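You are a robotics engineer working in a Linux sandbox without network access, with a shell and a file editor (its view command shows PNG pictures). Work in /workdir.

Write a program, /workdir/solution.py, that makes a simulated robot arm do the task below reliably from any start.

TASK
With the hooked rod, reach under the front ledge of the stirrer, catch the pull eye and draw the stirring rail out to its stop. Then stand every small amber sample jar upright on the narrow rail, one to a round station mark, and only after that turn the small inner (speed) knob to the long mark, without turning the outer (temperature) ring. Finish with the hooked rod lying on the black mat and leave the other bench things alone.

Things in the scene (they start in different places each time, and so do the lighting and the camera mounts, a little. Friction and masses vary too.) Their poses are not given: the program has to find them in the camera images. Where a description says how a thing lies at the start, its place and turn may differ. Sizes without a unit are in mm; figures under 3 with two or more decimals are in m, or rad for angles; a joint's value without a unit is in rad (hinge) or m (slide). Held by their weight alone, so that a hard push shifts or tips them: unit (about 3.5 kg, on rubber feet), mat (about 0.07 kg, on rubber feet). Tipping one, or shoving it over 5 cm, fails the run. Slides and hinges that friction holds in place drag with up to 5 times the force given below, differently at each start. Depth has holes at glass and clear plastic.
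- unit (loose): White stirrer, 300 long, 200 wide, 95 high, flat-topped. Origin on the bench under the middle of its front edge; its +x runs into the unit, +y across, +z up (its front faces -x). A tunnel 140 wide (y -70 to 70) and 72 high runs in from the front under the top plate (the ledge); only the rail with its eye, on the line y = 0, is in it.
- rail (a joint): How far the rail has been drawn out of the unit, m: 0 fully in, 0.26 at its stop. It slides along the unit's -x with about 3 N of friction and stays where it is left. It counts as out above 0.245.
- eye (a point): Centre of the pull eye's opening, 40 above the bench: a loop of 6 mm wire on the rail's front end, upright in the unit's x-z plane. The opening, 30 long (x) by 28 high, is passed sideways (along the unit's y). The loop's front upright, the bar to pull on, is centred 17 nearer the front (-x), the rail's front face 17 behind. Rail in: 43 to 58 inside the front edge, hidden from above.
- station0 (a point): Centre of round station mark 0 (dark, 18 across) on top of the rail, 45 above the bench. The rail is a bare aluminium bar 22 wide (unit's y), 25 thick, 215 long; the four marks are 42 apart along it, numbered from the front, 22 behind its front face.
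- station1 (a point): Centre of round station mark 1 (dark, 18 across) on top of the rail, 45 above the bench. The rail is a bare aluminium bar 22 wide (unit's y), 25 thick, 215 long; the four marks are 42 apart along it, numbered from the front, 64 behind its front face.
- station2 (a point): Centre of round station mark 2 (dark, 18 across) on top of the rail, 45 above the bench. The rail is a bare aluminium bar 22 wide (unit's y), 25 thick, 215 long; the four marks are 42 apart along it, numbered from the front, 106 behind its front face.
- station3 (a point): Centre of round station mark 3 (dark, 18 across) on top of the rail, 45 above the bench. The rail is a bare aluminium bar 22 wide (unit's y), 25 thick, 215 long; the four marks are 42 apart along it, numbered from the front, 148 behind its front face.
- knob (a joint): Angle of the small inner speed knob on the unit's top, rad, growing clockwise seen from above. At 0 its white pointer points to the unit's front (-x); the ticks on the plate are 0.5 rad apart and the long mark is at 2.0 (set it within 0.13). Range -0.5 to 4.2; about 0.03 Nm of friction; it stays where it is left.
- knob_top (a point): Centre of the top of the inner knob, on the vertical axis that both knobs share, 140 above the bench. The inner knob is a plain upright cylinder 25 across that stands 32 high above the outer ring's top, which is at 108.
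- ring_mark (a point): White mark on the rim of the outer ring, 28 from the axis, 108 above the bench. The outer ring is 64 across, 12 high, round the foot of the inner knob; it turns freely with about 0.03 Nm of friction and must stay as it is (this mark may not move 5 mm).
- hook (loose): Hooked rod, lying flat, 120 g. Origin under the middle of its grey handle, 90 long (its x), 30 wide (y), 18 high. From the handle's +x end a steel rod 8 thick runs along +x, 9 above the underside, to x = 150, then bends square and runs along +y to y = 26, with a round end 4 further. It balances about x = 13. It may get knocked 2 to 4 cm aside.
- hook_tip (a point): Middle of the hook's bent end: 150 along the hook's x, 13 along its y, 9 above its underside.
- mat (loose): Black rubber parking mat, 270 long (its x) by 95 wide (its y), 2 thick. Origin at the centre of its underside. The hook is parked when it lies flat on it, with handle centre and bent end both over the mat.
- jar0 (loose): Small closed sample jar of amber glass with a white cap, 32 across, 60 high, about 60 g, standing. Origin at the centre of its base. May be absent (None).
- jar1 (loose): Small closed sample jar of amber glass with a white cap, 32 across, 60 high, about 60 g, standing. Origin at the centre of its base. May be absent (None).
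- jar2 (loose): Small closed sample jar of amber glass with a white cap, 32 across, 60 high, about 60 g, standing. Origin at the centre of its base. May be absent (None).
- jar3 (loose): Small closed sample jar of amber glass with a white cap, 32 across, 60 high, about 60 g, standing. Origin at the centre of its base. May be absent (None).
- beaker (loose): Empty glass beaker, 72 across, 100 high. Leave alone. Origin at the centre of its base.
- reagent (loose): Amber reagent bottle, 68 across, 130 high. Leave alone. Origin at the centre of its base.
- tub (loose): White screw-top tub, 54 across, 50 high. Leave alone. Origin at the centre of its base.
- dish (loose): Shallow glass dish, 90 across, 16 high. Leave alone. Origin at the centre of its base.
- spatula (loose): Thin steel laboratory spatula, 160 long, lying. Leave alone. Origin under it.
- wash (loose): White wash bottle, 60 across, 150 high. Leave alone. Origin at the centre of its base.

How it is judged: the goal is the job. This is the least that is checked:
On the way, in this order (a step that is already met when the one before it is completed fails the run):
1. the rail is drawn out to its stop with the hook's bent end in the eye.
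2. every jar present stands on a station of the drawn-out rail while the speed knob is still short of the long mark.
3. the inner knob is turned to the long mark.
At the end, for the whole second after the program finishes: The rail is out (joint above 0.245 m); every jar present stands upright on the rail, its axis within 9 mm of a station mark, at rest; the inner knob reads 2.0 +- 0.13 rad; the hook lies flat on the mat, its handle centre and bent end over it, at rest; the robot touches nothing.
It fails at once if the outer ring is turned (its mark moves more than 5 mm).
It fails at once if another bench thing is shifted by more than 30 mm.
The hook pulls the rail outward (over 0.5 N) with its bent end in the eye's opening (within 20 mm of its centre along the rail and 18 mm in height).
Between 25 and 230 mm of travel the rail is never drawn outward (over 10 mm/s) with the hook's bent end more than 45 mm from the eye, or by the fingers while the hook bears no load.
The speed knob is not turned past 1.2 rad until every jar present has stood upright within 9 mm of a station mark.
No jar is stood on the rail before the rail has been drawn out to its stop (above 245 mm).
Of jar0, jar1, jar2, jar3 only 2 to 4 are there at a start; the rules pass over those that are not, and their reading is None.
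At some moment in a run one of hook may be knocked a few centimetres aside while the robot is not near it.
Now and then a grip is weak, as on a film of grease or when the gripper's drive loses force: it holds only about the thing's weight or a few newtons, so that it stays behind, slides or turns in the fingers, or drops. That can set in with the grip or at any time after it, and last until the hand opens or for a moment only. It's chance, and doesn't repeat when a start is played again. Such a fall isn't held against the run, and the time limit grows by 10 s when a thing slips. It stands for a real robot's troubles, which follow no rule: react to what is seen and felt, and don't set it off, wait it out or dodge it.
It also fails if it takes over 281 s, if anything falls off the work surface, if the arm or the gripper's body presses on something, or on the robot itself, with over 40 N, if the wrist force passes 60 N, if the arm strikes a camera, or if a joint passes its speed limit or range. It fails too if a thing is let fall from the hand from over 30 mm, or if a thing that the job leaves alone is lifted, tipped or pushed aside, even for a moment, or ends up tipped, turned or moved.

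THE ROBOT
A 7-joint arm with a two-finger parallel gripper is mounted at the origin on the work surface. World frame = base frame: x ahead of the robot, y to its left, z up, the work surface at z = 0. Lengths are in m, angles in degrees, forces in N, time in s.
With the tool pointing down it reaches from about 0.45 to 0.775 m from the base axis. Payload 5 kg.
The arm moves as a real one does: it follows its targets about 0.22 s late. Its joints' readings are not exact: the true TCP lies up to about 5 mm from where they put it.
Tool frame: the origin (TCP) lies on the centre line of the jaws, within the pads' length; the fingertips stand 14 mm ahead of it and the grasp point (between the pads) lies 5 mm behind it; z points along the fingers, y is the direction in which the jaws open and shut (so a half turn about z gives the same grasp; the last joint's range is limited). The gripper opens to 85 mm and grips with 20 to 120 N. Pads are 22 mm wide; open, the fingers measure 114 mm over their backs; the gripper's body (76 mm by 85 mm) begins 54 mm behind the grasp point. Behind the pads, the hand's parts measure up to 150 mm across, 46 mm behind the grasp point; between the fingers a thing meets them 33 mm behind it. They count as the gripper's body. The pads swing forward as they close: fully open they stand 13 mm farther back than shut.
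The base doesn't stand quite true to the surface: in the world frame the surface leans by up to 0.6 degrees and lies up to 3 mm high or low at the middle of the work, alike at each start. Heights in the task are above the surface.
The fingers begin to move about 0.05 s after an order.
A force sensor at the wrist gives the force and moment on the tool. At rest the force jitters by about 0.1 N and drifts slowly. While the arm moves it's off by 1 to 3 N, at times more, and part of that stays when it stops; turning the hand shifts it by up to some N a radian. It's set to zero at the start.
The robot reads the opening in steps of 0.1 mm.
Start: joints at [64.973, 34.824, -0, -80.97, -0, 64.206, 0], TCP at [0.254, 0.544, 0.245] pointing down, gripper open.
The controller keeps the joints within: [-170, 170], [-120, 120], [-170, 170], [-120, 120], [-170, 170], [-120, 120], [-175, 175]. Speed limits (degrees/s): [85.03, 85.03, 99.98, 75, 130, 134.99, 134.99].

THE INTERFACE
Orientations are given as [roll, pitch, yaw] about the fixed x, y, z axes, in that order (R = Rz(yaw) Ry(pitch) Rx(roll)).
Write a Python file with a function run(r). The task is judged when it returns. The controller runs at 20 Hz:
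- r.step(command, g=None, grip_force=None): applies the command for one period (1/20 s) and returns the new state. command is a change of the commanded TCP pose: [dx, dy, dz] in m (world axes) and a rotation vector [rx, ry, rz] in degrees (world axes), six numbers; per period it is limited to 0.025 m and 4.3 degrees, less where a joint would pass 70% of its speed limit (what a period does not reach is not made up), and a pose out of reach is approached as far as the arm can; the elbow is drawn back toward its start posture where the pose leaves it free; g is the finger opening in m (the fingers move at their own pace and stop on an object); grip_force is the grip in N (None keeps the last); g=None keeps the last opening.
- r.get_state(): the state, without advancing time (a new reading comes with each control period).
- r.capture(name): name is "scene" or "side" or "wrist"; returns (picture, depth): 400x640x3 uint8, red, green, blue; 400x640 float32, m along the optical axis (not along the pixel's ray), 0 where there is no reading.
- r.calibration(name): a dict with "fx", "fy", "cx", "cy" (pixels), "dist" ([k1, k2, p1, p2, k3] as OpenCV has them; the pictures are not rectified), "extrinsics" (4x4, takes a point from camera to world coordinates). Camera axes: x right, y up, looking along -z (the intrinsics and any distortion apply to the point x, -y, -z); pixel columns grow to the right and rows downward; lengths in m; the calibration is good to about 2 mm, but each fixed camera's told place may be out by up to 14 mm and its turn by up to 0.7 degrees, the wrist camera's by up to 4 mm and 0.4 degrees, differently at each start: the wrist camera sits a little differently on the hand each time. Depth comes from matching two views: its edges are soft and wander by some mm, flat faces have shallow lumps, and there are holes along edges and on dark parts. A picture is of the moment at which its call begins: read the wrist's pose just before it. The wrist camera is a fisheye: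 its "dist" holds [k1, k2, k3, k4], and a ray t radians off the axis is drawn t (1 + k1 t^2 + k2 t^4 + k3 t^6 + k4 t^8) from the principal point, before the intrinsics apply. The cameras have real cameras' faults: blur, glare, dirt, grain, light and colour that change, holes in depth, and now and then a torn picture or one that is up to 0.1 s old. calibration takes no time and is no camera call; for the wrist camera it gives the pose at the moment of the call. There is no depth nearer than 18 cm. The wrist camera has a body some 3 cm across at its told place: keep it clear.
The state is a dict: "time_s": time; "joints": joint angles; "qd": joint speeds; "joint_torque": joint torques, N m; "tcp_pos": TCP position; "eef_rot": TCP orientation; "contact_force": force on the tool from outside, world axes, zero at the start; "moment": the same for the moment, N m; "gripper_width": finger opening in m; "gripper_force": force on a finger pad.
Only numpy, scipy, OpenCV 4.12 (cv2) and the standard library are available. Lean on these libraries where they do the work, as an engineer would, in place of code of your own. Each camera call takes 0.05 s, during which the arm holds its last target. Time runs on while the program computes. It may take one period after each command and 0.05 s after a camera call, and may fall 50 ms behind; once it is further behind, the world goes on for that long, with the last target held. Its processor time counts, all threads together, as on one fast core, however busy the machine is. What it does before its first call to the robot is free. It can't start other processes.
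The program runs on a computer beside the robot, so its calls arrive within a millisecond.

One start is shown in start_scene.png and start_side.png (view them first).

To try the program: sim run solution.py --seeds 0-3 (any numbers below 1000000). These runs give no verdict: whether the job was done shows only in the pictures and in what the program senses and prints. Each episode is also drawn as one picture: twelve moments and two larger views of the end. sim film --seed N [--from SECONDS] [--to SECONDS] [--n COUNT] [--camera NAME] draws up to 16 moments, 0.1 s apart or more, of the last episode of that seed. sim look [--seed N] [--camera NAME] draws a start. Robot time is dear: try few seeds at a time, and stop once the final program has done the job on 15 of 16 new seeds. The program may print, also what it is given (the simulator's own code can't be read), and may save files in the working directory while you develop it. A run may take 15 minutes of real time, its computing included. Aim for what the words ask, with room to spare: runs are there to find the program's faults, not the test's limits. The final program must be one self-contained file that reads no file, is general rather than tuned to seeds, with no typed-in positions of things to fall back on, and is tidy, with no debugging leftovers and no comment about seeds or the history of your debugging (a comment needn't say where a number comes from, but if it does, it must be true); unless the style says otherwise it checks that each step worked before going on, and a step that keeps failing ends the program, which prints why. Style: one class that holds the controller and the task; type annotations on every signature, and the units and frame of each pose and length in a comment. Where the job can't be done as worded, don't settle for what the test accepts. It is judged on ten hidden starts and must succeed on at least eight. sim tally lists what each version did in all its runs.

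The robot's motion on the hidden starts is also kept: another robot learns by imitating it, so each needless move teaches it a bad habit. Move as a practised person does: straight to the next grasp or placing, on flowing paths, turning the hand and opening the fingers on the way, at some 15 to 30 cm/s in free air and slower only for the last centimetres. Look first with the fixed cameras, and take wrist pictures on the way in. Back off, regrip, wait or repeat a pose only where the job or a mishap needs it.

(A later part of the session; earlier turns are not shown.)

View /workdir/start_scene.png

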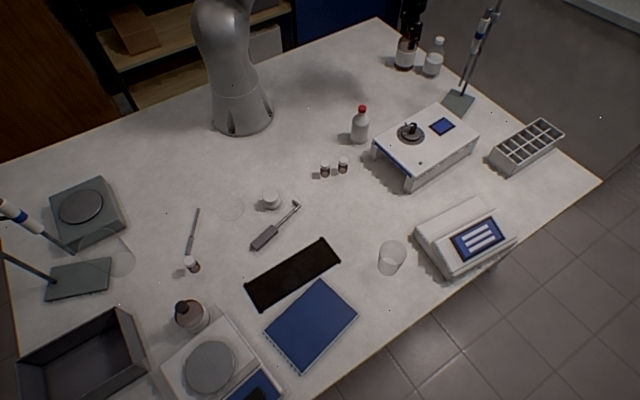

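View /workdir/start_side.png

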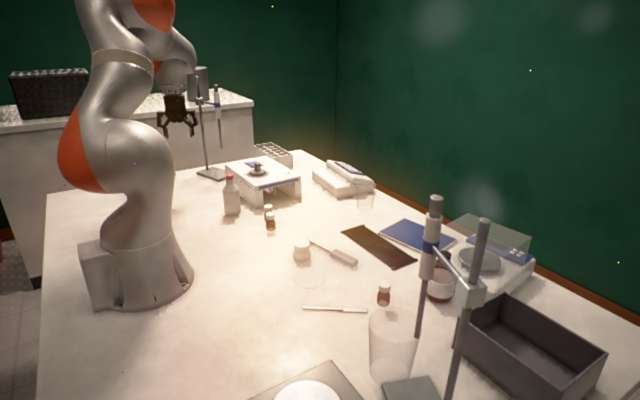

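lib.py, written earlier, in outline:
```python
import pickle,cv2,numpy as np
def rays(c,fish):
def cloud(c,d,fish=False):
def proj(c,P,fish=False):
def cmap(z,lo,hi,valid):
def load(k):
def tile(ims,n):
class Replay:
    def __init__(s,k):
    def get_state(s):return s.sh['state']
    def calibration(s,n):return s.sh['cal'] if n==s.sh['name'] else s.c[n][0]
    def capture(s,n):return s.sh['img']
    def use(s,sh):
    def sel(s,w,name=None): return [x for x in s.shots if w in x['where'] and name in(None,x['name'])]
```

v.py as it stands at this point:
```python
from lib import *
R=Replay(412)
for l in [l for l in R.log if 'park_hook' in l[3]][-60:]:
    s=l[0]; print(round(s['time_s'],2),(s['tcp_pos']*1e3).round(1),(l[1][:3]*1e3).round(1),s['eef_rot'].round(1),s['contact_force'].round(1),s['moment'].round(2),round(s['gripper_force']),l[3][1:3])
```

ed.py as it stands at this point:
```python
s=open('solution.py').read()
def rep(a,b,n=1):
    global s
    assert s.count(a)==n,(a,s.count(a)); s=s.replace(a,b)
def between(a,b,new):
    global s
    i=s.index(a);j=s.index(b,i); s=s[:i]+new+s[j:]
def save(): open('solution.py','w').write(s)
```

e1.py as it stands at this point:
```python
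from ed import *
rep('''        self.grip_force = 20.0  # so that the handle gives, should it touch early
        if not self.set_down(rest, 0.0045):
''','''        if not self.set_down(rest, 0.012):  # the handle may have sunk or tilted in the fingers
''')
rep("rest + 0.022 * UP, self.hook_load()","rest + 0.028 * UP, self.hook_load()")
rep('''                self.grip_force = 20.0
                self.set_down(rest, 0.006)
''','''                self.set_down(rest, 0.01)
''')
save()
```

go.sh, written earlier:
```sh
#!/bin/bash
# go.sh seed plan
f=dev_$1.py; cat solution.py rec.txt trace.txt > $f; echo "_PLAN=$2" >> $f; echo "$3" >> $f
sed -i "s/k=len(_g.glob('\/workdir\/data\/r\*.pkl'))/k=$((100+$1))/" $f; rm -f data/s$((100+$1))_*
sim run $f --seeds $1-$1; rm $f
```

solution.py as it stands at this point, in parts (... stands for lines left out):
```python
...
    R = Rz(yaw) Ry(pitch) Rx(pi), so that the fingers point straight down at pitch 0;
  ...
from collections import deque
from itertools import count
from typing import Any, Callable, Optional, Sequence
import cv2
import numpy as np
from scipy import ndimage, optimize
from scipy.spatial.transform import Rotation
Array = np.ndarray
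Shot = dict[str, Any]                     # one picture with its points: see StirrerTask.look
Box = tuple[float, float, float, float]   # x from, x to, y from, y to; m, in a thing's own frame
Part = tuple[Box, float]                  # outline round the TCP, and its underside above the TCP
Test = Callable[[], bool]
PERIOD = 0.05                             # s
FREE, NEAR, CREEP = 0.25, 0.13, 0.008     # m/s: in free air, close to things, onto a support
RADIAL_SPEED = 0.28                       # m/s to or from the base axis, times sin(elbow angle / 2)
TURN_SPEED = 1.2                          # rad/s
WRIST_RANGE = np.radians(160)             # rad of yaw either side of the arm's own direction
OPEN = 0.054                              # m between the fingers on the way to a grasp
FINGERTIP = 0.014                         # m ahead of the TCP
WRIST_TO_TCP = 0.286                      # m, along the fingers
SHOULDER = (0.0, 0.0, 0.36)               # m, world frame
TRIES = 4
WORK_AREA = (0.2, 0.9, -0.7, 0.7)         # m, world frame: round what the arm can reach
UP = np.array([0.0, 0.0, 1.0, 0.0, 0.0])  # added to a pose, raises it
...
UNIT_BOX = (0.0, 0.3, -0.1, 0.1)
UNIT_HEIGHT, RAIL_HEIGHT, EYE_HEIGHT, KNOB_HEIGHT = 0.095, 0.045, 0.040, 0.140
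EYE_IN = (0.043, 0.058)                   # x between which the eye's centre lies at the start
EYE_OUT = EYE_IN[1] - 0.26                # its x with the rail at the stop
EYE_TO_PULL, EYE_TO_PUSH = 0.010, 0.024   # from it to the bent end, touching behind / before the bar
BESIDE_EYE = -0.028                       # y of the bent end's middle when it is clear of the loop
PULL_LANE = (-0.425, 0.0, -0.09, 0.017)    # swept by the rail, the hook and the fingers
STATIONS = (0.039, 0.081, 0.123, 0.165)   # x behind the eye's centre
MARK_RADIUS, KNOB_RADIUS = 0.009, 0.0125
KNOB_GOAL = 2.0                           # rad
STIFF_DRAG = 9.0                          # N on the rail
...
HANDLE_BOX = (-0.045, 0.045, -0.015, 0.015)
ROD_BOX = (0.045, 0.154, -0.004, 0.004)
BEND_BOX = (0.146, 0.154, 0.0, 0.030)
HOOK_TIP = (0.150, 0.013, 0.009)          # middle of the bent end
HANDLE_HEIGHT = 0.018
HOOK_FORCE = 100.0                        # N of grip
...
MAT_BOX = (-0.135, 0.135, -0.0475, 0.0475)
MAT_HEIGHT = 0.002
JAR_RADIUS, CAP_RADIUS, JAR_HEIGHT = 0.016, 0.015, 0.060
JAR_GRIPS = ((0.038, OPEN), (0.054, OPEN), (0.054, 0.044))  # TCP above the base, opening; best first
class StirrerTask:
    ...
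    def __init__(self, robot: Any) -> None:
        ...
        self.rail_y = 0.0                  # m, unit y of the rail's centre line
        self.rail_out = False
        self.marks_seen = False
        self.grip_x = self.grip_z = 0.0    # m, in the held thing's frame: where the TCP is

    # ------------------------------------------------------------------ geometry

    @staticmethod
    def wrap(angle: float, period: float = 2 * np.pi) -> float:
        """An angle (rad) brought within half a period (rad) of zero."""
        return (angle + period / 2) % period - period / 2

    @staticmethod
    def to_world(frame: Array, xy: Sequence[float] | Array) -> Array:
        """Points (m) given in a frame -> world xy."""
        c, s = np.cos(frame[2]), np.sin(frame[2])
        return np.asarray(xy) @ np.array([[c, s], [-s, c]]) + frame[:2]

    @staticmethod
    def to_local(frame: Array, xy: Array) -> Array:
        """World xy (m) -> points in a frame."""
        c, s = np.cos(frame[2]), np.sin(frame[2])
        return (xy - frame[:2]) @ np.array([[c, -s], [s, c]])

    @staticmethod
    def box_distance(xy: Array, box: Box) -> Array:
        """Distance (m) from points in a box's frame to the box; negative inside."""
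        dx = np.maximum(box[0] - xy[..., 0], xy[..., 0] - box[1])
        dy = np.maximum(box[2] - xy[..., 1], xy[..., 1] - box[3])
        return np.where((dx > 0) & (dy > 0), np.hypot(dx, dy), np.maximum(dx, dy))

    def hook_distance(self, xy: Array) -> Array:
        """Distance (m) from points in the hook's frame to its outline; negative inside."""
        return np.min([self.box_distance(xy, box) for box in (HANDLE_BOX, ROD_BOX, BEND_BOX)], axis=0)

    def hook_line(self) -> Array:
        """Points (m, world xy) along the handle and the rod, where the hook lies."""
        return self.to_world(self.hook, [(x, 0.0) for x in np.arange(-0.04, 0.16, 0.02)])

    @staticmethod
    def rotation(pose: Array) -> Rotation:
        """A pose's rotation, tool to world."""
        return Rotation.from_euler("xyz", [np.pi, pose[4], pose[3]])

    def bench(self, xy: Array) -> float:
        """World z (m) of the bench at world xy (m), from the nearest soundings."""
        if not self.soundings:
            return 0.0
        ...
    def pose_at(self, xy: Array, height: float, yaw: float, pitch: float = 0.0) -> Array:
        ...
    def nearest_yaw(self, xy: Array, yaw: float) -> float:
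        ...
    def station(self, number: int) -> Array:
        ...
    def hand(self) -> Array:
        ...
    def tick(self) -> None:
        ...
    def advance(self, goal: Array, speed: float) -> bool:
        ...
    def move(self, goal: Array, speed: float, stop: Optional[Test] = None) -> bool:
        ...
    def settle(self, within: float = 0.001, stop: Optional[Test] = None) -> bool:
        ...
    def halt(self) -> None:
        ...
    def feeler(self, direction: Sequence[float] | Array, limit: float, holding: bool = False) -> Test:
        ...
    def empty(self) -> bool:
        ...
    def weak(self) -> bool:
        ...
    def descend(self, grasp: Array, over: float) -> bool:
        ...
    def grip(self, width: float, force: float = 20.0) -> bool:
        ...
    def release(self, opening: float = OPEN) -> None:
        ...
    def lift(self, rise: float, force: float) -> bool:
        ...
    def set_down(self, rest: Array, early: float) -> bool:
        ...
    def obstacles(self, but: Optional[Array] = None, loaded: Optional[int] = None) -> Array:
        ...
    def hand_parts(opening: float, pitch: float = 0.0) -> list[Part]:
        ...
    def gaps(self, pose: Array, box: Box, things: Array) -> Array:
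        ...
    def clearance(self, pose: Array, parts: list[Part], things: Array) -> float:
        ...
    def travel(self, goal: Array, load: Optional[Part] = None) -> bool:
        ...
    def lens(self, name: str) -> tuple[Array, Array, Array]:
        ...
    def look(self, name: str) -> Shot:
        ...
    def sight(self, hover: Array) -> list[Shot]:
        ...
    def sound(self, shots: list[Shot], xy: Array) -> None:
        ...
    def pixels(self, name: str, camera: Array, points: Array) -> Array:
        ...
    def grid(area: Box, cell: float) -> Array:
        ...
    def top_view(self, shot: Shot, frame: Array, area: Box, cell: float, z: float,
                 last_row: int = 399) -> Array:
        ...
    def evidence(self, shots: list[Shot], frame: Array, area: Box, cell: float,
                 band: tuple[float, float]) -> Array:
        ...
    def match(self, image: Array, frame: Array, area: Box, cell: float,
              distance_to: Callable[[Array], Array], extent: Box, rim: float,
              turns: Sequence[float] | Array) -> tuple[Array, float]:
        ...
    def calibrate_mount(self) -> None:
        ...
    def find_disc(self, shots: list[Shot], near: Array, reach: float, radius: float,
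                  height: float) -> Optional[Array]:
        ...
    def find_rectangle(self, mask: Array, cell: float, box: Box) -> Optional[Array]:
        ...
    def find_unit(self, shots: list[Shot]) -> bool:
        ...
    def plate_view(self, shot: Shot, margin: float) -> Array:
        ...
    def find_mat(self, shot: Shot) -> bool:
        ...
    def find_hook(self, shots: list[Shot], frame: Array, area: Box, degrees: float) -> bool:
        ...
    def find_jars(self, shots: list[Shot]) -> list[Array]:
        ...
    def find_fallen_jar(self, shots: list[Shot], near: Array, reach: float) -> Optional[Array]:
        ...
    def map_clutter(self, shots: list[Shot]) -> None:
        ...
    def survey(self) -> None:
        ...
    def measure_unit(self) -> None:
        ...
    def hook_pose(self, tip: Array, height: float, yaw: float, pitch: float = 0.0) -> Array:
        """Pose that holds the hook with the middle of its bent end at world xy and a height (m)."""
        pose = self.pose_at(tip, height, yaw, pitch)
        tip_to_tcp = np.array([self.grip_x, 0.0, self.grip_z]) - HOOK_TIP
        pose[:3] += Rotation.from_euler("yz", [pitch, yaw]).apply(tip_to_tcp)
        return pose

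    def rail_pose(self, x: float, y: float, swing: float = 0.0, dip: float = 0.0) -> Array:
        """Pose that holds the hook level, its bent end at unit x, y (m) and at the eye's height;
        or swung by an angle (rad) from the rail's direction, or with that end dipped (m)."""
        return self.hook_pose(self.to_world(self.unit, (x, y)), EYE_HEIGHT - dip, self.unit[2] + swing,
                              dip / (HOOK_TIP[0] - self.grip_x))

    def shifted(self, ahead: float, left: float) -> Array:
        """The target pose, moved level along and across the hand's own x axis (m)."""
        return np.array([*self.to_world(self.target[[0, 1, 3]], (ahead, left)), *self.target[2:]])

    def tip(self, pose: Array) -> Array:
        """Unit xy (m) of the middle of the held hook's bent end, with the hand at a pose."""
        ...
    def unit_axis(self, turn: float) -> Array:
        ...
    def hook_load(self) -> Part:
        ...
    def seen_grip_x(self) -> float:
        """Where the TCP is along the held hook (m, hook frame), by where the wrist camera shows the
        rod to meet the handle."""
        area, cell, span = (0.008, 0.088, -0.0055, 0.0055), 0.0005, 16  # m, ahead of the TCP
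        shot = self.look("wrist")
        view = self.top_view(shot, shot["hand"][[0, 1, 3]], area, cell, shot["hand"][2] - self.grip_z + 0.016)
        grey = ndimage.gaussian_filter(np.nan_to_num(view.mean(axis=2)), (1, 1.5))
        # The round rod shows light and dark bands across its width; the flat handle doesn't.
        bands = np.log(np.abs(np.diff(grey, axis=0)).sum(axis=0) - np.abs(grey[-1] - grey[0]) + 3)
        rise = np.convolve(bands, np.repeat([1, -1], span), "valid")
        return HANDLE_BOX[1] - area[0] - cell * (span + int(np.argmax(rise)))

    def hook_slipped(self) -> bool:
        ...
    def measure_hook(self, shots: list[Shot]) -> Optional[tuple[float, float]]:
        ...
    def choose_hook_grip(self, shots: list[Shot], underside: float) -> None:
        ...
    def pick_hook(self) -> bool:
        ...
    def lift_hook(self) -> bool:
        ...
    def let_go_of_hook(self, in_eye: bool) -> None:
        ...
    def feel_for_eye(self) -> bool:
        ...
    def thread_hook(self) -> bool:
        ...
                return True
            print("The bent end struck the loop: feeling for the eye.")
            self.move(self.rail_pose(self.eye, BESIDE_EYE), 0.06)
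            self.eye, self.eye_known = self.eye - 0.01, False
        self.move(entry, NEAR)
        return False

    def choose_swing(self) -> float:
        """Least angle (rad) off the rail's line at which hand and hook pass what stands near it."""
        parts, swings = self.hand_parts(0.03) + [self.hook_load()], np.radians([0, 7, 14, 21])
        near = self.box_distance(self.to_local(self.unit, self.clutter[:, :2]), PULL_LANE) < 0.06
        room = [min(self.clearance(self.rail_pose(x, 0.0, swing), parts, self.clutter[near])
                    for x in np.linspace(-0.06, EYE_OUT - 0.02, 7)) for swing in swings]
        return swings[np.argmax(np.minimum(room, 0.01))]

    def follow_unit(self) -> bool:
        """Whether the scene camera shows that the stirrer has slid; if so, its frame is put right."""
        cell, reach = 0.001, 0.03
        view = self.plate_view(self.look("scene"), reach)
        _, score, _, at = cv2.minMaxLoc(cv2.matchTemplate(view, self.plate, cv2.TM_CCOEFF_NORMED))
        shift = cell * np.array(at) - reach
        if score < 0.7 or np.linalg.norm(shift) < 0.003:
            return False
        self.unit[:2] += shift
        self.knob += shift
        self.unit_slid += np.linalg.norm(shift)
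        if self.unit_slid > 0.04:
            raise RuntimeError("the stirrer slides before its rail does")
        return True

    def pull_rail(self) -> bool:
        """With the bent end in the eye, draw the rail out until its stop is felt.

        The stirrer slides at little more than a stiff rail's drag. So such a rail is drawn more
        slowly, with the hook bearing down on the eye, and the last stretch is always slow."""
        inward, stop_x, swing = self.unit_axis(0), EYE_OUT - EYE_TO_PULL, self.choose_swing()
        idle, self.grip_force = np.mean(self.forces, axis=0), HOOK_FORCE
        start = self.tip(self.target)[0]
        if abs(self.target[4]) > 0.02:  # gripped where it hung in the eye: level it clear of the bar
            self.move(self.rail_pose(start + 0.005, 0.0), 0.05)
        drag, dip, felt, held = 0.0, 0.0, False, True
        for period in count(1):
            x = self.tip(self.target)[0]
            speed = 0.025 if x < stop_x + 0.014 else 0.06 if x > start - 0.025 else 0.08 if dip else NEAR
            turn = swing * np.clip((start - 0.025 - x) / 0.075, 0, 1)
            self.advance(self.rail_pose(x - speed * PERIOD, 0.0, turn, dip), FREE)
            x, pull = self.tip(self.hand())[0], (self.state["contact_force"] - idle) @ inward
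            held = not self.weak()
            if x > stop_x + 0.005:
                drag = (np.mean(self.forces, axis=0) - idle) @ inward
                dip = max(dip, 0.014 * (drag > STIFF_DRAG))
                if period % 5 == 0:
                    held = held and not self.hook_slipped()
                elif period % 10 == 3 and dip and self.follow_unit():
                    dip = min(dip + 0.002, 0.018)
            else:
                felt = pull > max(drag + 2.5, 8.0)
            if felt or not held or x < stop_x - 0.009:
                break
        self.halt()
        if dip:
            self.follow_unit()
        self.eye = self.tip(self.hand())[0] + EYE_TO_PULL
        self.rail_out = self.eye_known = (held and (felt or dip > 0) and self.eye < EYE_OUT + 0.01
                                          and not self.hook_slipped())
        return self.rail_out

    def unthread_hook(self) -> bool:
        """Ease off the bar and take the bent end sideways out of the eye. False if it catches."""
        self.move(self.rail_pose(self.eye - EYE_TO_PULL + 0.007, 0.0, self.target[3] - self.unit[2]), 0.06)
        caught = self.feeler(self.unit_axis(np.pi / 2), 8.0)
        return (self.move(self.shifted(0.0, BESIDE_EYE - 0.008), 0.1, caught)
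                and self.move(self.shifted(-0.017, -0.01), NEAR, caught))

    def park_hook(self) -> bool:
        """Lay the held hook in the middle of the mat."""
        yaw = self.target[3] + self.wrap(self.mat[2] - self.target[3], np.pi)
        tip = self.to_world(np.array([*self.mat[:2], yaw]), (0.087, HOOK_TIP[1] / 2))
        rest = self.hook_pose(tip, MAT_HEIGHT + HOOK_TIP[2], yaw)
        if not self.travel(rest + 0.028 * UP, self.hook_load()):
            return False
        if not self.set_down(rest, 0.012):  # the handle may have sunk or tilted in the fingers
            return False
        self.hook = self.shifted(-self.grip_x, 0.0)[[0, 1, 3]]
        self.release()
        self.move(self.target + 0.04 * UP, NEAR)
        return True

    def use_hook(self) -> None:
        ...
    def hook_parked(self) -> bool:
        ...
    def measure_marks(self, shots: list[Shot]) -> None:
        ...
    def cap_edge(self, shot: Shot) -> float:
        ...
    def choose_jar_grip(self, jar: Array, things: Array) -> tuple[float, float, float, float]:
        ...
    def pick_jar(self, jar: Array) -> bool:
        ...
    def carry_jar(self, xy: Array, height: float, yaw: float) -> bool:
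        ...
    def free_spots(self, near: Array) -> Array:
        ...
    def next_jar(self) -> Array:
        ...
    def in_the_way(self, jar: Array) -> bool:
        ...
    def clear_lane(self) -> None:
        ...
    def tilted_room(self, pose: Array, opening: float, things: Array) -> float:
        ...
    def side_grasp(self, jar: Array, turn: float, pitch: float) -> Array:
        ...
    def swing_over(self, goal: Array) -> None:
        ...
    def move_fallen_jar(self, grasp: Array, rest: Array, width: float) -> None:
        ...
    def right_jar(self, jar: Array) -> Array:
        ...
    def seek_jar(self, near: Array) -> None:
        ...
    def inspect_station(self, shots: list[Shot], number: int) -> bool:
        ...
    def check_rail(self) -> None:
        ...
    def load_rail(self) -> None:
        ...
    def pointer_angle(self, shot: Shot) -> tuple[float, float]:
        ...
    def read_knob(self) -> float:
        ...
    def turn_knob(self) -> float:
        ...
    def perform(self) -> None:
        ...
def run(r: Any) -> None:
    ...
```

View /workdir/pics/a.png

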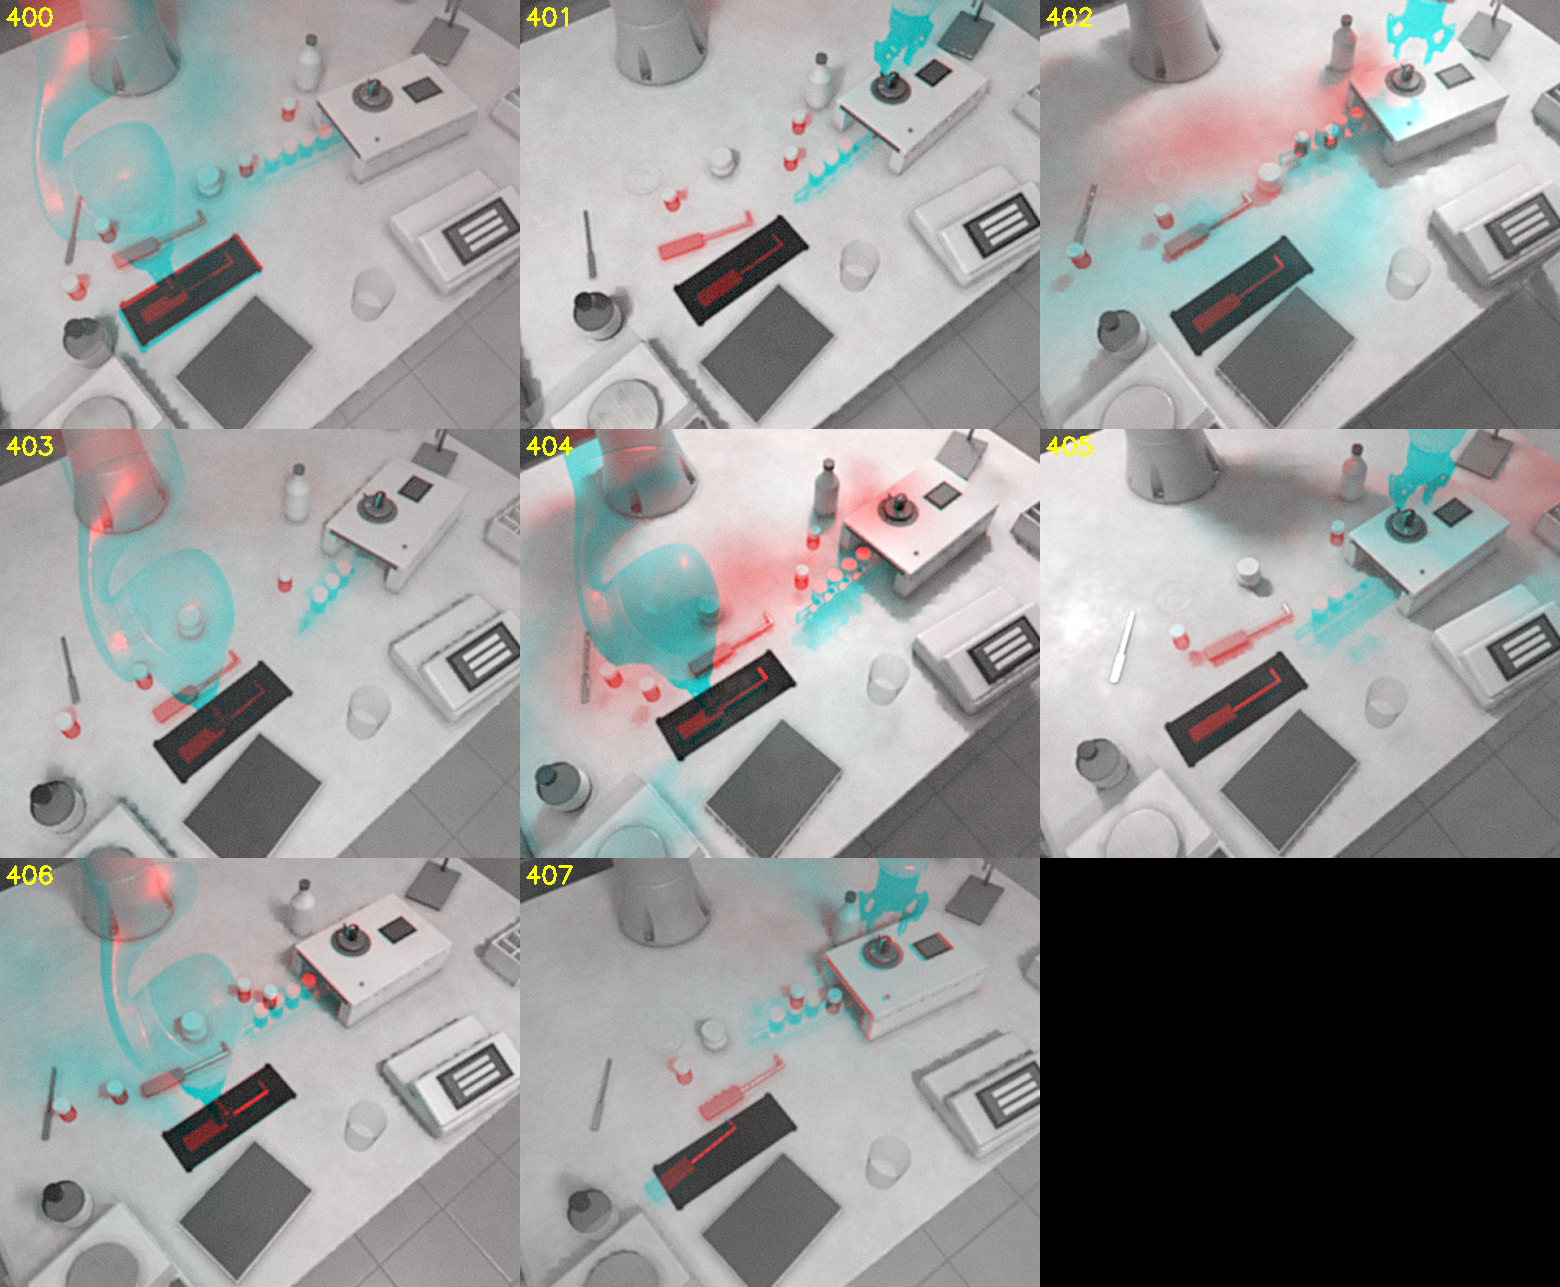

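```bash
cd /workdir && sim film --seed 402 --from 14 --to 31 --n 16 --camera wrist; cp $(ls -t pics/part_*_402.png | head -1) pics/a.png; cp $(ls -t pics/film_*_402.png | head -1) pics/b.png
```

View /workdir/pics/a.png

View /workdir/pics/b.png

```text
picture: /workdir/pics/part_35_402.png
```

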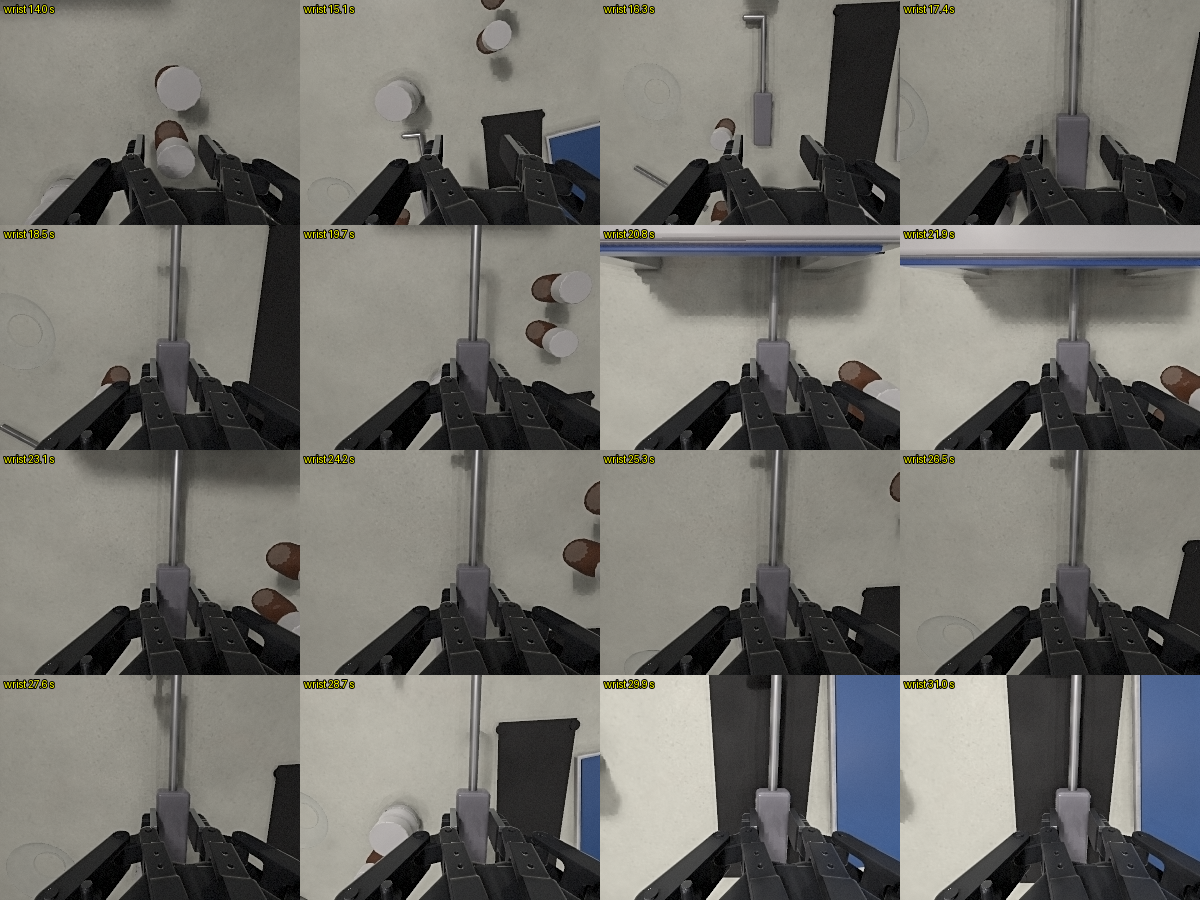

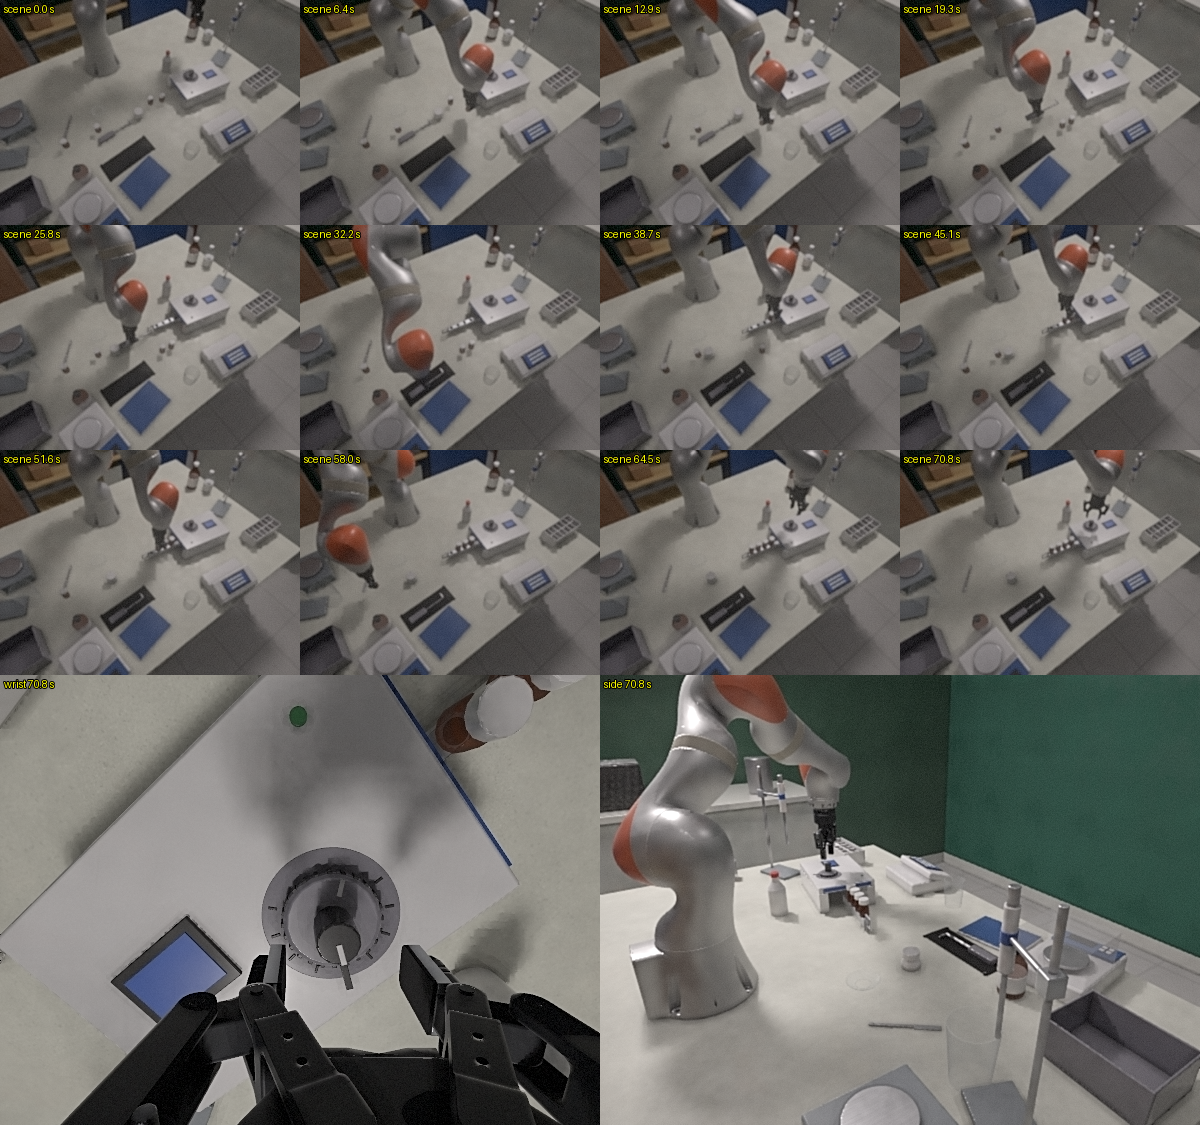

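```bash
cd /workdir && cp solution.py v31.txt && mkdir -p lay && cat solution.py > survey.py && cat >> survey.py <<'EOF'

def run(r):
    import pickle,glob
    t=StirrerTask(r); t.survey()
    pickle.dump({k:v for k,v in vars(t).items() if k not in('robot','lenses')},open('/workdir/lay/%03d.pkl'%len(glob.glob('/workdir/lay/*.pkl')),'wb'))
EOF
sim run survey.py --seeds 400-439 | grep -v "drawn\|peaks" | grep -v "ran (" ; ls lay | wc -l; cat > lay.py <<'EOF'
from lib import *
import glob, solution as S
def tasks():
    R=Replay(412)
    for i,p in enumerate(sorted(glob.glob('lay/*.pkl'))):
        t=R.t; vars(t).update(pickle.load(open(p,'rb'))); t.grip_x,t.grip_z=0.015,0.018
        yield 400+i,t
EOF
cat > v.py <<'EOF'
from lay import *
for k,t in tasks():
    c=t.clutter; u=t.to_local(t.unit,c[:,:2]); m=(u[:,0]>-0.5)&(u[:,0]<-0.1)&(abs(u[:,1])<0.2)&(c[:,3]>0.04)&(c[:,3]<0.06)
    print(k,(np.median(u[m],0)*1e3).round() if m.any() else None,m.sum(),(u[m].min(0)*1e3).round() if m.any() else '',(u[m].max(0)*1e3).round() if m.any() else '','swing',round(np.degrees(t.choose_swing())),'move',sum(t.in_the_way(j) for j in t.jars),'of',len(t.jars))
EOF
python3 v.py
```

```text
40 run
40
400 [-269.  180.] 31 [-292.  158.] [-247.  200.] swing 0 move 0 of 3
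401 [-257.  -26.] 38 [-280.  -50.] [-232.    1.] swing 0 move 2 of 4
402 [-247.   -5.] 48 [-374. -200.] [-102.  199.] swing 0 move 0 of 3
403 [-290.   40.] 34 [-311.   16.] [-268.   66.] swing 14 move 1 of 4
404 [-203.  181.] 31 [-220.  157.] [-171.  198.] swing 0 move 0 of 2
405 [-343.  145.] 38 [-368.  121.] [-318.  171.] swing 0 move 0 of 4
406 [-277.   91.] 34 [-301.   62.] [-253.  111.] swing 0 move 0 of 4
407 [-291.   55.] 34 [-314.   30.] [-273.   81.] swing 7 move 2 of 3
408 [-341.   58.] 41 [-366.   30.] [-317.   88.] swing 7 move 1 of 2
409 [-292.   94.] 37 [-308.   70.] [-268.  118.] swing 0 move 0 of 3
410 [-259.   45.] 40 [-281.   18.] [-237.   75.] swing 21 move 1 of 2
411 [-301.   50.] 33 [-320.   27.] [-279.   76.] swing 7 move 0 of 2
412 [-334.   53.] 36 [-358.   32.] [-309.   81.] swing 0 move 0 of 3
413 [-335.   52.] 37 [-359.   28.] [-311.   77.] swing 7 move 0 of 2
414 [-252.  176.] 37 [-276.  151.] [-228.  200.] swing 0 move 0 of 3
415 [-279.  195.] 9 [-295.  187.] [-264.  197.] swing 0 move 0 of 2
416 [-298.  129.] 40 [-323.  104.] [-274.  153.] swing 0 move 0 of 4
417 [-284.  138.] 38 [-305.  112.] [-264.  170.] swing 0 move 0 of 3
418 [-331.  175.] 38 [-354.  151.] [-306.  200.] swing 0 move 0 of 2
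419 [-296.  122.] 39 [-321.   95.] [-271.  144.] swing 0 move 0 of 2
420 [-236.  185.] 23 [-255.  168.] [-213.  200.] swing 0 move 0 of 4
421 [-341.  150.] 39 [-365.  124.] [-316.  174.] swing 0 move 0 of 4
422 [-263.  110.] 36 [-287.   86.] [-239.  134.] swing 0 move 0 of 2
423 [-293.   82.] 34 [-314.   56.] [-272.  105.] swing 0 move 0 of 2
424 [-241.  120.] 37 [-265.   96.] [-217.  144.] swing 0 move 0 of 2
425 [-323.  157.] 36 [-348.  132.] [-299.  181.] swing 0 move 0 of 4
426 [-314.  114.] 38 [-331.   90.] [-290.  138.] swing 0 move 0 of 2
427 [-276.   93.] 38 [-300.   61.] [-252.  118.] swing 0 move 0 of 2
428 [-270.  128.] 39 [-294.  104.] [-246.  152.] swing 0 move 1 of 2
429 [-225.  173.] 34 [-244.  146.] [-201.  200.] swing 0 move 0 of 2
430 [-322.   66.] 35 [-346.   50.] [-298.   98.] swing 0 move 2 of 4
431 [-285.   94.] 37 [-308.   70.] [-260.  119.] swing 0 move 0 of 4
432 [-141. -159.] 58 [-306. -199.] [-101.  199.] swing 0 move 0 of 2
433 [-300.  104.] 39 [-324.   80.] [-284.  136.] swing 0 move 0 of 4
434 [-329.   56.] 39 [-353.   25.] [-305.   82.] swing 7 move 0 of 3
435 [-288.  116.] 35 [-312.   92.] [-272.  140.] swing 0 move 0 of 2
436 [-145. -181.] 41 [-339. -199.] [-101.  199.] swing 0 move 0 of 2
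437 [-260.  184.] 29 [-285.  165.] [-232.  199.] swing 0 move 0 of 4
438 [-331.  138.] 35 [-348.  113.] [-307.  162.] swing 0 move 0 of 2
439 [-295.  120.] 38 [-318.   91.] [-270.  148.] swing 0 move 0 of 2
```

```bash
cd /workdir && cat > e1.py <<'EOF'
from ed import *
between('    @staticmethod\n    def hand_parts','    def gaps(','''    @staticmethod
    def outlines(blocks: Sequence[Sequence[float]], pitch: float) -> list[Part]:
        """Blocks that move with the hand, as seen from above when it is at a pitch (rad). Each is
        given for the upright hand: m from the TCP; x from, to; y from, to; upward from, to."""
        c, s, parts = np.cos(pitch), np.sin(pitch), []
        for block in blocks:
            x, up = np.array([[x, up] for x in block[:2] for up in block[4:]]).T
            ahead = c * x + s * up
            parts.append(((ahead.min(), ahead.max(), block[2], block[3]), (c * up - s * x).min()))
        return parts

    def hand_parts(self, opening: float, pitch: float = 0.0) -> list[Part]:
        """The hand at an opening (m) and a pitch (rad)."""
        fingers, links = opening / 2 + 0.015, 0.062 + 0.15 * opening
        return self.outlines((
            (-0.012, 0.012, -fingers, fingers, -FINGERTIP, 0.02),            # pads
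            (-0.018, 0.018, -fingers - 0.012, fingers + 0.012, 0.02, 0.04),  # fingers
            (-0.02, 0.02, -links, links, 0.04, 0.075),                       # links
            (-0.041, 0.041, -0.045, 0.045, 0.059, 0.1),                      # body
            (-0.041, 0.041, -0.045, 0.045, 0.1, 0.15),
            (0.03, 0.092, -0.005, 0.045, 0.105, 0.15),                       # camera
            (-0.055, 0.055, -0.055, 0.055, 0.15, 0.21),                      # flange
            (-0.08, 0.08, -0.08, 0.08, 0.21, 0.33)), pitch)                  # wrist

    def hook_parts(self, pitch: float) -> list[Part]:
        """The held hook's handle and rod, in short lengths, with the hand at a pitch (rad)."""
        blocks = [(x, x + 0.03, *HANDLE_BOX[2:], 0.0, HANDLE_HEIGHT) for x in (-0.045, -0.015, 0.015)]
        blocks += [(x, x + 0.005, *ROD_BOX[2:], 0.005, 0.013) for x in np.arange(0.045, 0.148, 0.005)]
        return self.outlines(blocks - np.repeat([self.grip_x, 0.0, self.grip_z], 2), pitch)

''')
between('    def rail_pose(','    def shifted','''    def rail_pose(self, x: float, y: float, swing: float = 0.0, tilt: float = 0.0, dip: float = 0.0) -> Array:
        """Pose that holds the hook level and along the rail, its bent end at unit x, y (m) and at the
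        eye's height. The handle may be swung aside or tilted up (rad), or the bent end dipped (m)."""
        return self.hook_pose(self.to_world(self.unit, (x, y)), EYE_HEIGHT - dip, self.unit[2] + swing,
                              tilt + dip / (HOOK_TIP[0] - self.grip_x))

    def pull_pose(self, x: float, start: float, slant: Array, dip: float = 0.0) -> Array:
        """Pose with the bent end at unit x (m) in a pull from unit x `start` (m), in the course of
        which the hook comes to a slant [swing, tilt] (rad)."""
        share = np.clip((start - 0.025 - x) / np.array([0.075, max(start - EYE_OUT - 0.025, 0.05)]), 0, 1)
        return self.rail_pose(x, 0.0, *(slant * share), dip)

''')
rep('''        view = self.top_view(shot, shot["hand"][[0, 1, 3]], area, cell, shot["hand"][2] - self.grip_z + 0.016)
''','''        hand, camera = shot["hand"], shot["camera"]
        upright = (self.rotation(hand * [1, 1, 1, 1, 0]) * self.rotation(hand).inv()).as_matrix()
        camera[:3] = upright @ camera[:3]  # as if the hand were not pitched
        camera[:3, 3] += hand[:3] - upright @ hand[:3]
        view = self.top_view(shot, hand[[0, 1, 3]], area, cell, hand[2] - self.grip_z + 0.016)
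''')
between('    def choose_swing(','    def follow_unit','''    def choose_slant(self, start: float) -> Array:
        """The least [swing, tilt] (rad) at which hand and hook pass beside or over what stands near
        the rail's line, in a pull from a unit x (m)."""
        things = np.array([*self.clutter, *([*jar[:2], JAR_RADIUS, JAR_HEIGHT] for jar in self.jars)])
        things = things[self.box_distance(self.to_local(self.unit, things[:, :2]), PULL_LANE) < 0.06]
        best, found = -0.006, None
        for slant in np.radians([(0, 0), (7, 0), (14, 0), (21, 0), (0, 25), (0, 40), (0, 55)]):
            poses = (self.pull_pose(x, start, slant) for x in np.linspace(start, EYE_OUT - EYE_TO_PULL, 9))
            room = min(self.clearance(pose, self.hand_parts(0.03, pose[4]) + self.hook_parts(pose[4]), things)
                       for pose in poses)
            if room > best:
                best, found = room, slant
            if best > 0.01:
                break
        if found is None:
            raise RuntimeError("something stands in the way of the rail")
        return found

''')
rep('''        inward, stop_x, swing = self.unit_axis(0), EYE_OUT - EYE_TO_PULL, self.choose_swing()
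        idle, self.grip_force = np.mean(self.forces, axis=0), HOOK_FORCE
        start = self.tip(self.target)[0]
''','''        inward, start, stop_x = self.unit_axis(0), self.tip(self.target)[0], EYE_OUT - EYE_TO_PULL
        idle, slant, self.grip_force = np.mean(self.forces, axis=0), self.choose_slant(start), HOOK_FORCE
''')
rep('''            turn = swing * np.clip((start - 0.025 - x) / 0.075, 0, 1)
            self.advance(self.rail_pose(x - speed * PERIOD, 0.0, turn, dip), FREE)
''','''            self.advance(self.pull_pose(x - speed * PERIOD, start, slant, dip), FREE)
''')
between('''        self.move(self.rail_pose(self.eye - EYE_TO_PULL + 0.007''','    def park_hook','''        x, swing = self.eye - EYE_TO_PULL + 0.007, self.target[3] - self.unit[2]
        tilt = self.target[4] * (self.target[4] > 0.2)  # less than that is the dip, which ends here
        self.move(self.rail_pose(x, 0.0, swing, tilt), 0.06)
        caught = self.feeler(self.unit_axis(np.pi / 2), 8.0)
        if not self.move(self.shifted(0.0, BESIDE_EYE - 0.008), 0.1, caught):
            return False
        away = self.rail_pose(x, BESIDE_EYE - 0.018) + 0.05 * UP if tilt else self.shifted(-0.017, -0.01)
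        return self.move(away, NEAR, caught)

''')
save()
EOF
python3 e1.py; python3 -m pyflakes solution.py; awk 'length>110{print FNR": "length}' solution.py; cat > v.py <<'EOF'
from lay import *
import time
for k,t in tasks():
    t.jars=[j for j in t.jars if not t.in_the_way(j)]; t0=time.time()
    try: s=np.degrees(t.choose_slant(0.05))
    except RuntimeError as e: s=e
    if not isinstance(s,np.ndarray) or s.any() or k==400:
        things=t.clutter; print(k,s,round(time.time()-t0,3),[round(1e3*min(t.clearance(p,t.hand_parts(.03,p[4])+t.hook_parts(p[4]),things) for p in (t.pull_pose(x,.05,sl) for x in np.linspace(.05,-.212,9)))) for sl in np.radians([(0, 0), (7, 0), (14, 0), (21, 0), (0, 25), (0, 40), (0, 55)])])
EOF
python3 v.py
```

```text
400 [0. 0.] 0.021 [15, 15, 15, 15, 15, 15, 15]
401 [ 0. 55.] 0.112 [-19, -18, -17, -13, -7, 0, 6]
403 [7. 0.] 0.033 [-3, 11, 15, 15, 15, 15, 15]
407 [7. 0.] 0.026 [10, 15, 15, 15, 15, 15, 15]
408 [7. 0.] 0.033 [9, 15, 15, 15, 15, 15, 15]
410 [7. 0.] 0.03 [-2, 13, 15, 15, 15, 15, 15]
411 [7. 0.] 0.03 [6, 15, 15, 15, 15, 15, 15]
413 [7. 0.] 0.027 [7, 15, 15, 15, 15, 15, 15]
434 [7. 0.] 0.027 [4, 15, 15, 15, 15, 15, 15]
```

```bash
cd /workdir && rm -f data/s[1235]*_*.bin; echo "_wrap('choose_slant',lambda t,a,x,p:np.degrees(x))
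_wrap('seen_grip_x',lambda t,a,x,p:'%.1f'%((x-t.grip_x)*1e3) if abs(x-t.grip_x)>0.002 else None)" >> trace.txt; ./go.sh 402 "[]" "def _main(t):
    t.calibrate_mount(); t.survey(); t.measure_unit(); t.clear_lane(); t.use_hook(); t.settle(); t.pick_jar(t.next_jar())" 2>&1 | grep -v choose_jar; sim tally | tail -2;  sim film --seed 402 --from 22 --to 36 --n 12 --camera side; cp $(ls -t pics/part_*_402.png | head -1) pics/a.png
```

View /workdir/pics/a.png

```text
seed 402: ran (38.83 s, 0.13 s of it while the program computed)
  peaks (forces smoothed over 0.04 s; joint_speed as a share of its limit): {'wrist_N': 23.1, 'joint_speed': 0.61}
  printed:
    saving 502
    [0.3] survey (4, array([ 2.5546, -0.965 , -3.7249]))
    [3.6] find_disc ('0.060', array([3., 3.]))
    [7.7] set_down (True, 'dz 1.5 doubt 2.5 F 16')
    [9.7] find_disc ('0.060', array([2., 0.]))
    [13.8] set_down (True, 'dz 1.8 doubt 2.5 F 11')
    [16.1] measure_hook (array([ 0.009, -0.   ]), array([ 0.5064, -0.2415,  1.5708]))
    [21.6] choose_slant [ 0. 55.]
    [22.5] seen_grip_x -2.0
    [22.8] seen_grip_x -2.0
    [23.0] follow_unit (False, '0.0', array([ 1.7, 12.4,  2. ]))
    [23.6] follow_unit (False, '0.0', array([ 1.4, 12.4,  1.3]))
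    [24.3] follow_unit (False, '0.0', array([ 1.2, 12.3,  0.2]))
    [24.9] follow_unit (False, '0.0', array([ 1.7, 12.4, -0.5]))
    [25.4] seen_grip_x -2.0
    [25.6] follow_unit (False, '0.0', array([ 1.9, 12.4, -0.2]))
    [25.7] seen_grip_x -2.0
    [26.0] seen_grip_x -2.0
    [26.2] follow_unit (False, '0.0', array([ 1.7, 11.6, -3. ]))
    [26.4] seen_grip_x -2.0
    [27.2] follow_unit (False, '0.0', array([ 1.2, 12.1, -1.6]))
    [27.3] seen_grip_x -2.0
    [27.3] pull_rail (True, 'eye -213.1', 'drag 12.1', 'peak 12.5')
    [33.0] set_down (True, 'dz 5.7 doubt 12.0 F 3')
    [36.1] find_disc ('0.060', array([0., 0.]))
    [36.1] measure_marks (True, array([12. , -1.5]))
seed 402 drawn, picture: /workdir/pics/film_136_402.png
1 run
version 33, dev_402.py: 1 runs, on seeds 402; peak wrist force 23 N, highest fall 0 mm, largest shift of a thing to be left alone 0 mm
The program as it stands hasn't run.
picture: /workdir/pics/part_36_402.png
```

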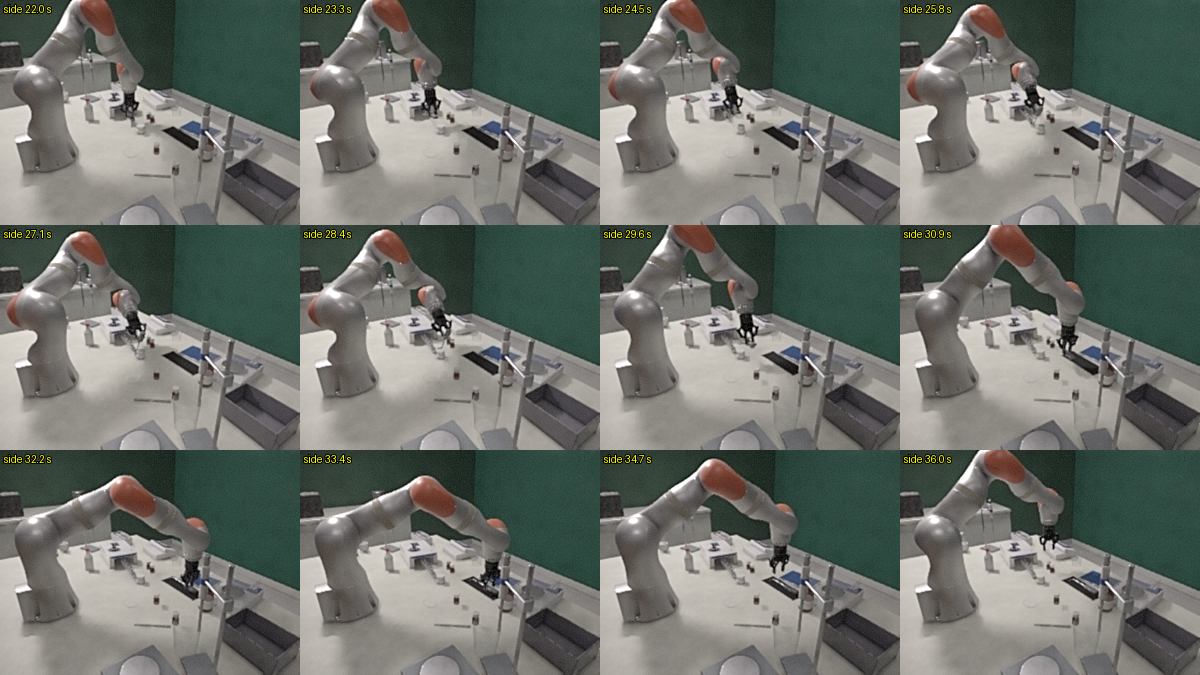

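```bash
cd /workdir && cat > e1.py <<'EOF'
from ed import *
rep("x < stop_x - 0.009:","x < stop_x - 0.009 - give:")
rep('''        drag, dip, felt, held = 0.0, 0.0, False, True
''','''        drag, dip, felt, held = 0.0, 0.0, False, True
        give = 0.018 * np.sin(slant[1])  # m: a tilted hook turns a little in the fingers
''')
rep('''        self.eye = self.tip(self.hand())[0] + EYE_TO_PULL
''','''        self.eye = max(self.tip(self.hand())[0] + EYE_TO_PULL, EYE_OUT - 0.002)
''')
rep('''        x, swing = self.eye - EYE_TO_PULL + 0.007, self.target[3] - self.unit[2]
        tilt = self.target[4] * (self.target[4] > 0.2)  # less than that is the dip, which ends here
''','''        tilt = self.target[4] * (self.target[4] > 0.2)  # less than that is the dip, which ends here
        x, swing = self.tip(self.target)[0] + 0.007 + 0.006 * np.sin(tilt), self.target[3] - self.unit[2]
''')
save()
EOF
python3 e1.py; ./go.sh 402 "[]" 2>&1 | grep -v "choose_jar\|seen_grip"; sim tally | tail -2
```

```text
seed 402: ran (73.03 s, 0.13 s of it while the program computed)
  peaks (forces smoothed over 0.04 s; joint_speed as a share of its limit): {'wrist_N': 23.1, 'joint_speed': 0.61}
  printed:
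    saving 502
    [0.3] survey (4, array([ 2.5546, -0.965 , -3.7249]))
    [3.6] find_disc ('0.060', array([3., 3.]))
    [7.7] set_down (True, 'dz 1.5 doubt 2.5 F 16')
    [9.7] find_disc ('0.060', array([2., 0.]))
    [13.8] set_down (True, 'dz 1.8 doubt 2.5 F 11')
    [16.1] measure_hook (array([ 0.009, -0.   ]), array([ 0.5064, -0.2415,  1.5708]))
    [21.6] choose_slant [ 0. 55.]
    [22.4] follow_unit (False, '0.0', array([ 1.2, 12.6, -2.7]))
    [23.0] follow_unit (False, '0.0', array([ 1.6, 12.6,  1.2]))
    [23.7] follow_unit (False, '0.0', array([ 1.3, 12.1,  0.8]))
    [24.3] follow_unit (False, '0.0', array([ 1.7, 12.3, -1.1]))
    [25.0] follow_unit (False, '0.0', array([ 0.9, 13.2, -0.9]))
    [25.6] follow_unit (False, '0.0', array([ 2. , 12.1, -1.8]))
    [26.3] follow_unit (False, '0.0', array([ 1.6, 12.2, -1. ]))
    [27.3] follow_unit (False, '0.0', array([ 1.9, 14.7, -2.5]))
    [27.3] pull_rail (True, 'eye -204.0', 'drag 12.2', 'peak 14.8')
    [33.6] set_down (True, 'dz 2.0 doubt 12.0 F 18')
    [36.2] find_disc ('0.060', array([0., 0.]))
    [36.2] measure_marks (True, array([-0.5, -1.5]))
    [39.2] measure_marks (True, array([0., 0.]))
    [40.4] set_down (True, 'dz 0.3 doubt 2.5 F 17')
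    [42.3] find_disc ('0.060', array([0., 0.]))
    [46.5] set_down (True, 'dz 0.4 doubt 2.5 F 18')
    [49.3] find_disc ('0.060', array([2., 1.]))
    [54.4] set_down (True, 'dz 0.6 doubt 2.5 F 14')
    [57.7] find_disc ('0.060', array([-0.,  3.]))
    [63.2] set_down (True, 'dz 0.4 doubt 2.5 F 20')
    [65.1] find_disc ('0.105', array([-1., -0.]))
    [65.2] find_disc ('0.105', array([0., 0.]))
    [65.2] find_disc ('0.105', array([0., 0.]))
    [65.3] find_disc ('0.105', array([1., 0.]))
    [66.6] find_disc ('0.140', array([-6., -1.]))
    [67.8] read_knob -0.27
    [70.9] read_knob 1.995
    [71.7] hook_parked (True, array([-62.9845,  -6.4756,  87.0155,   6.5244]))
    [71.7] Done: rail out, 4 jars on it, knob at 2.00 rad, hook parked.
seed 402 drawn, picture: /workdir/pics/film_137_402.png
1 run
version 34, dev_402.py: 1 runs, on seeds 402; peak wrist force 23 N, highest fall 0 mm, largest shift of a thing to be left alone 3 mm
The program as it stands hasn't run.
```

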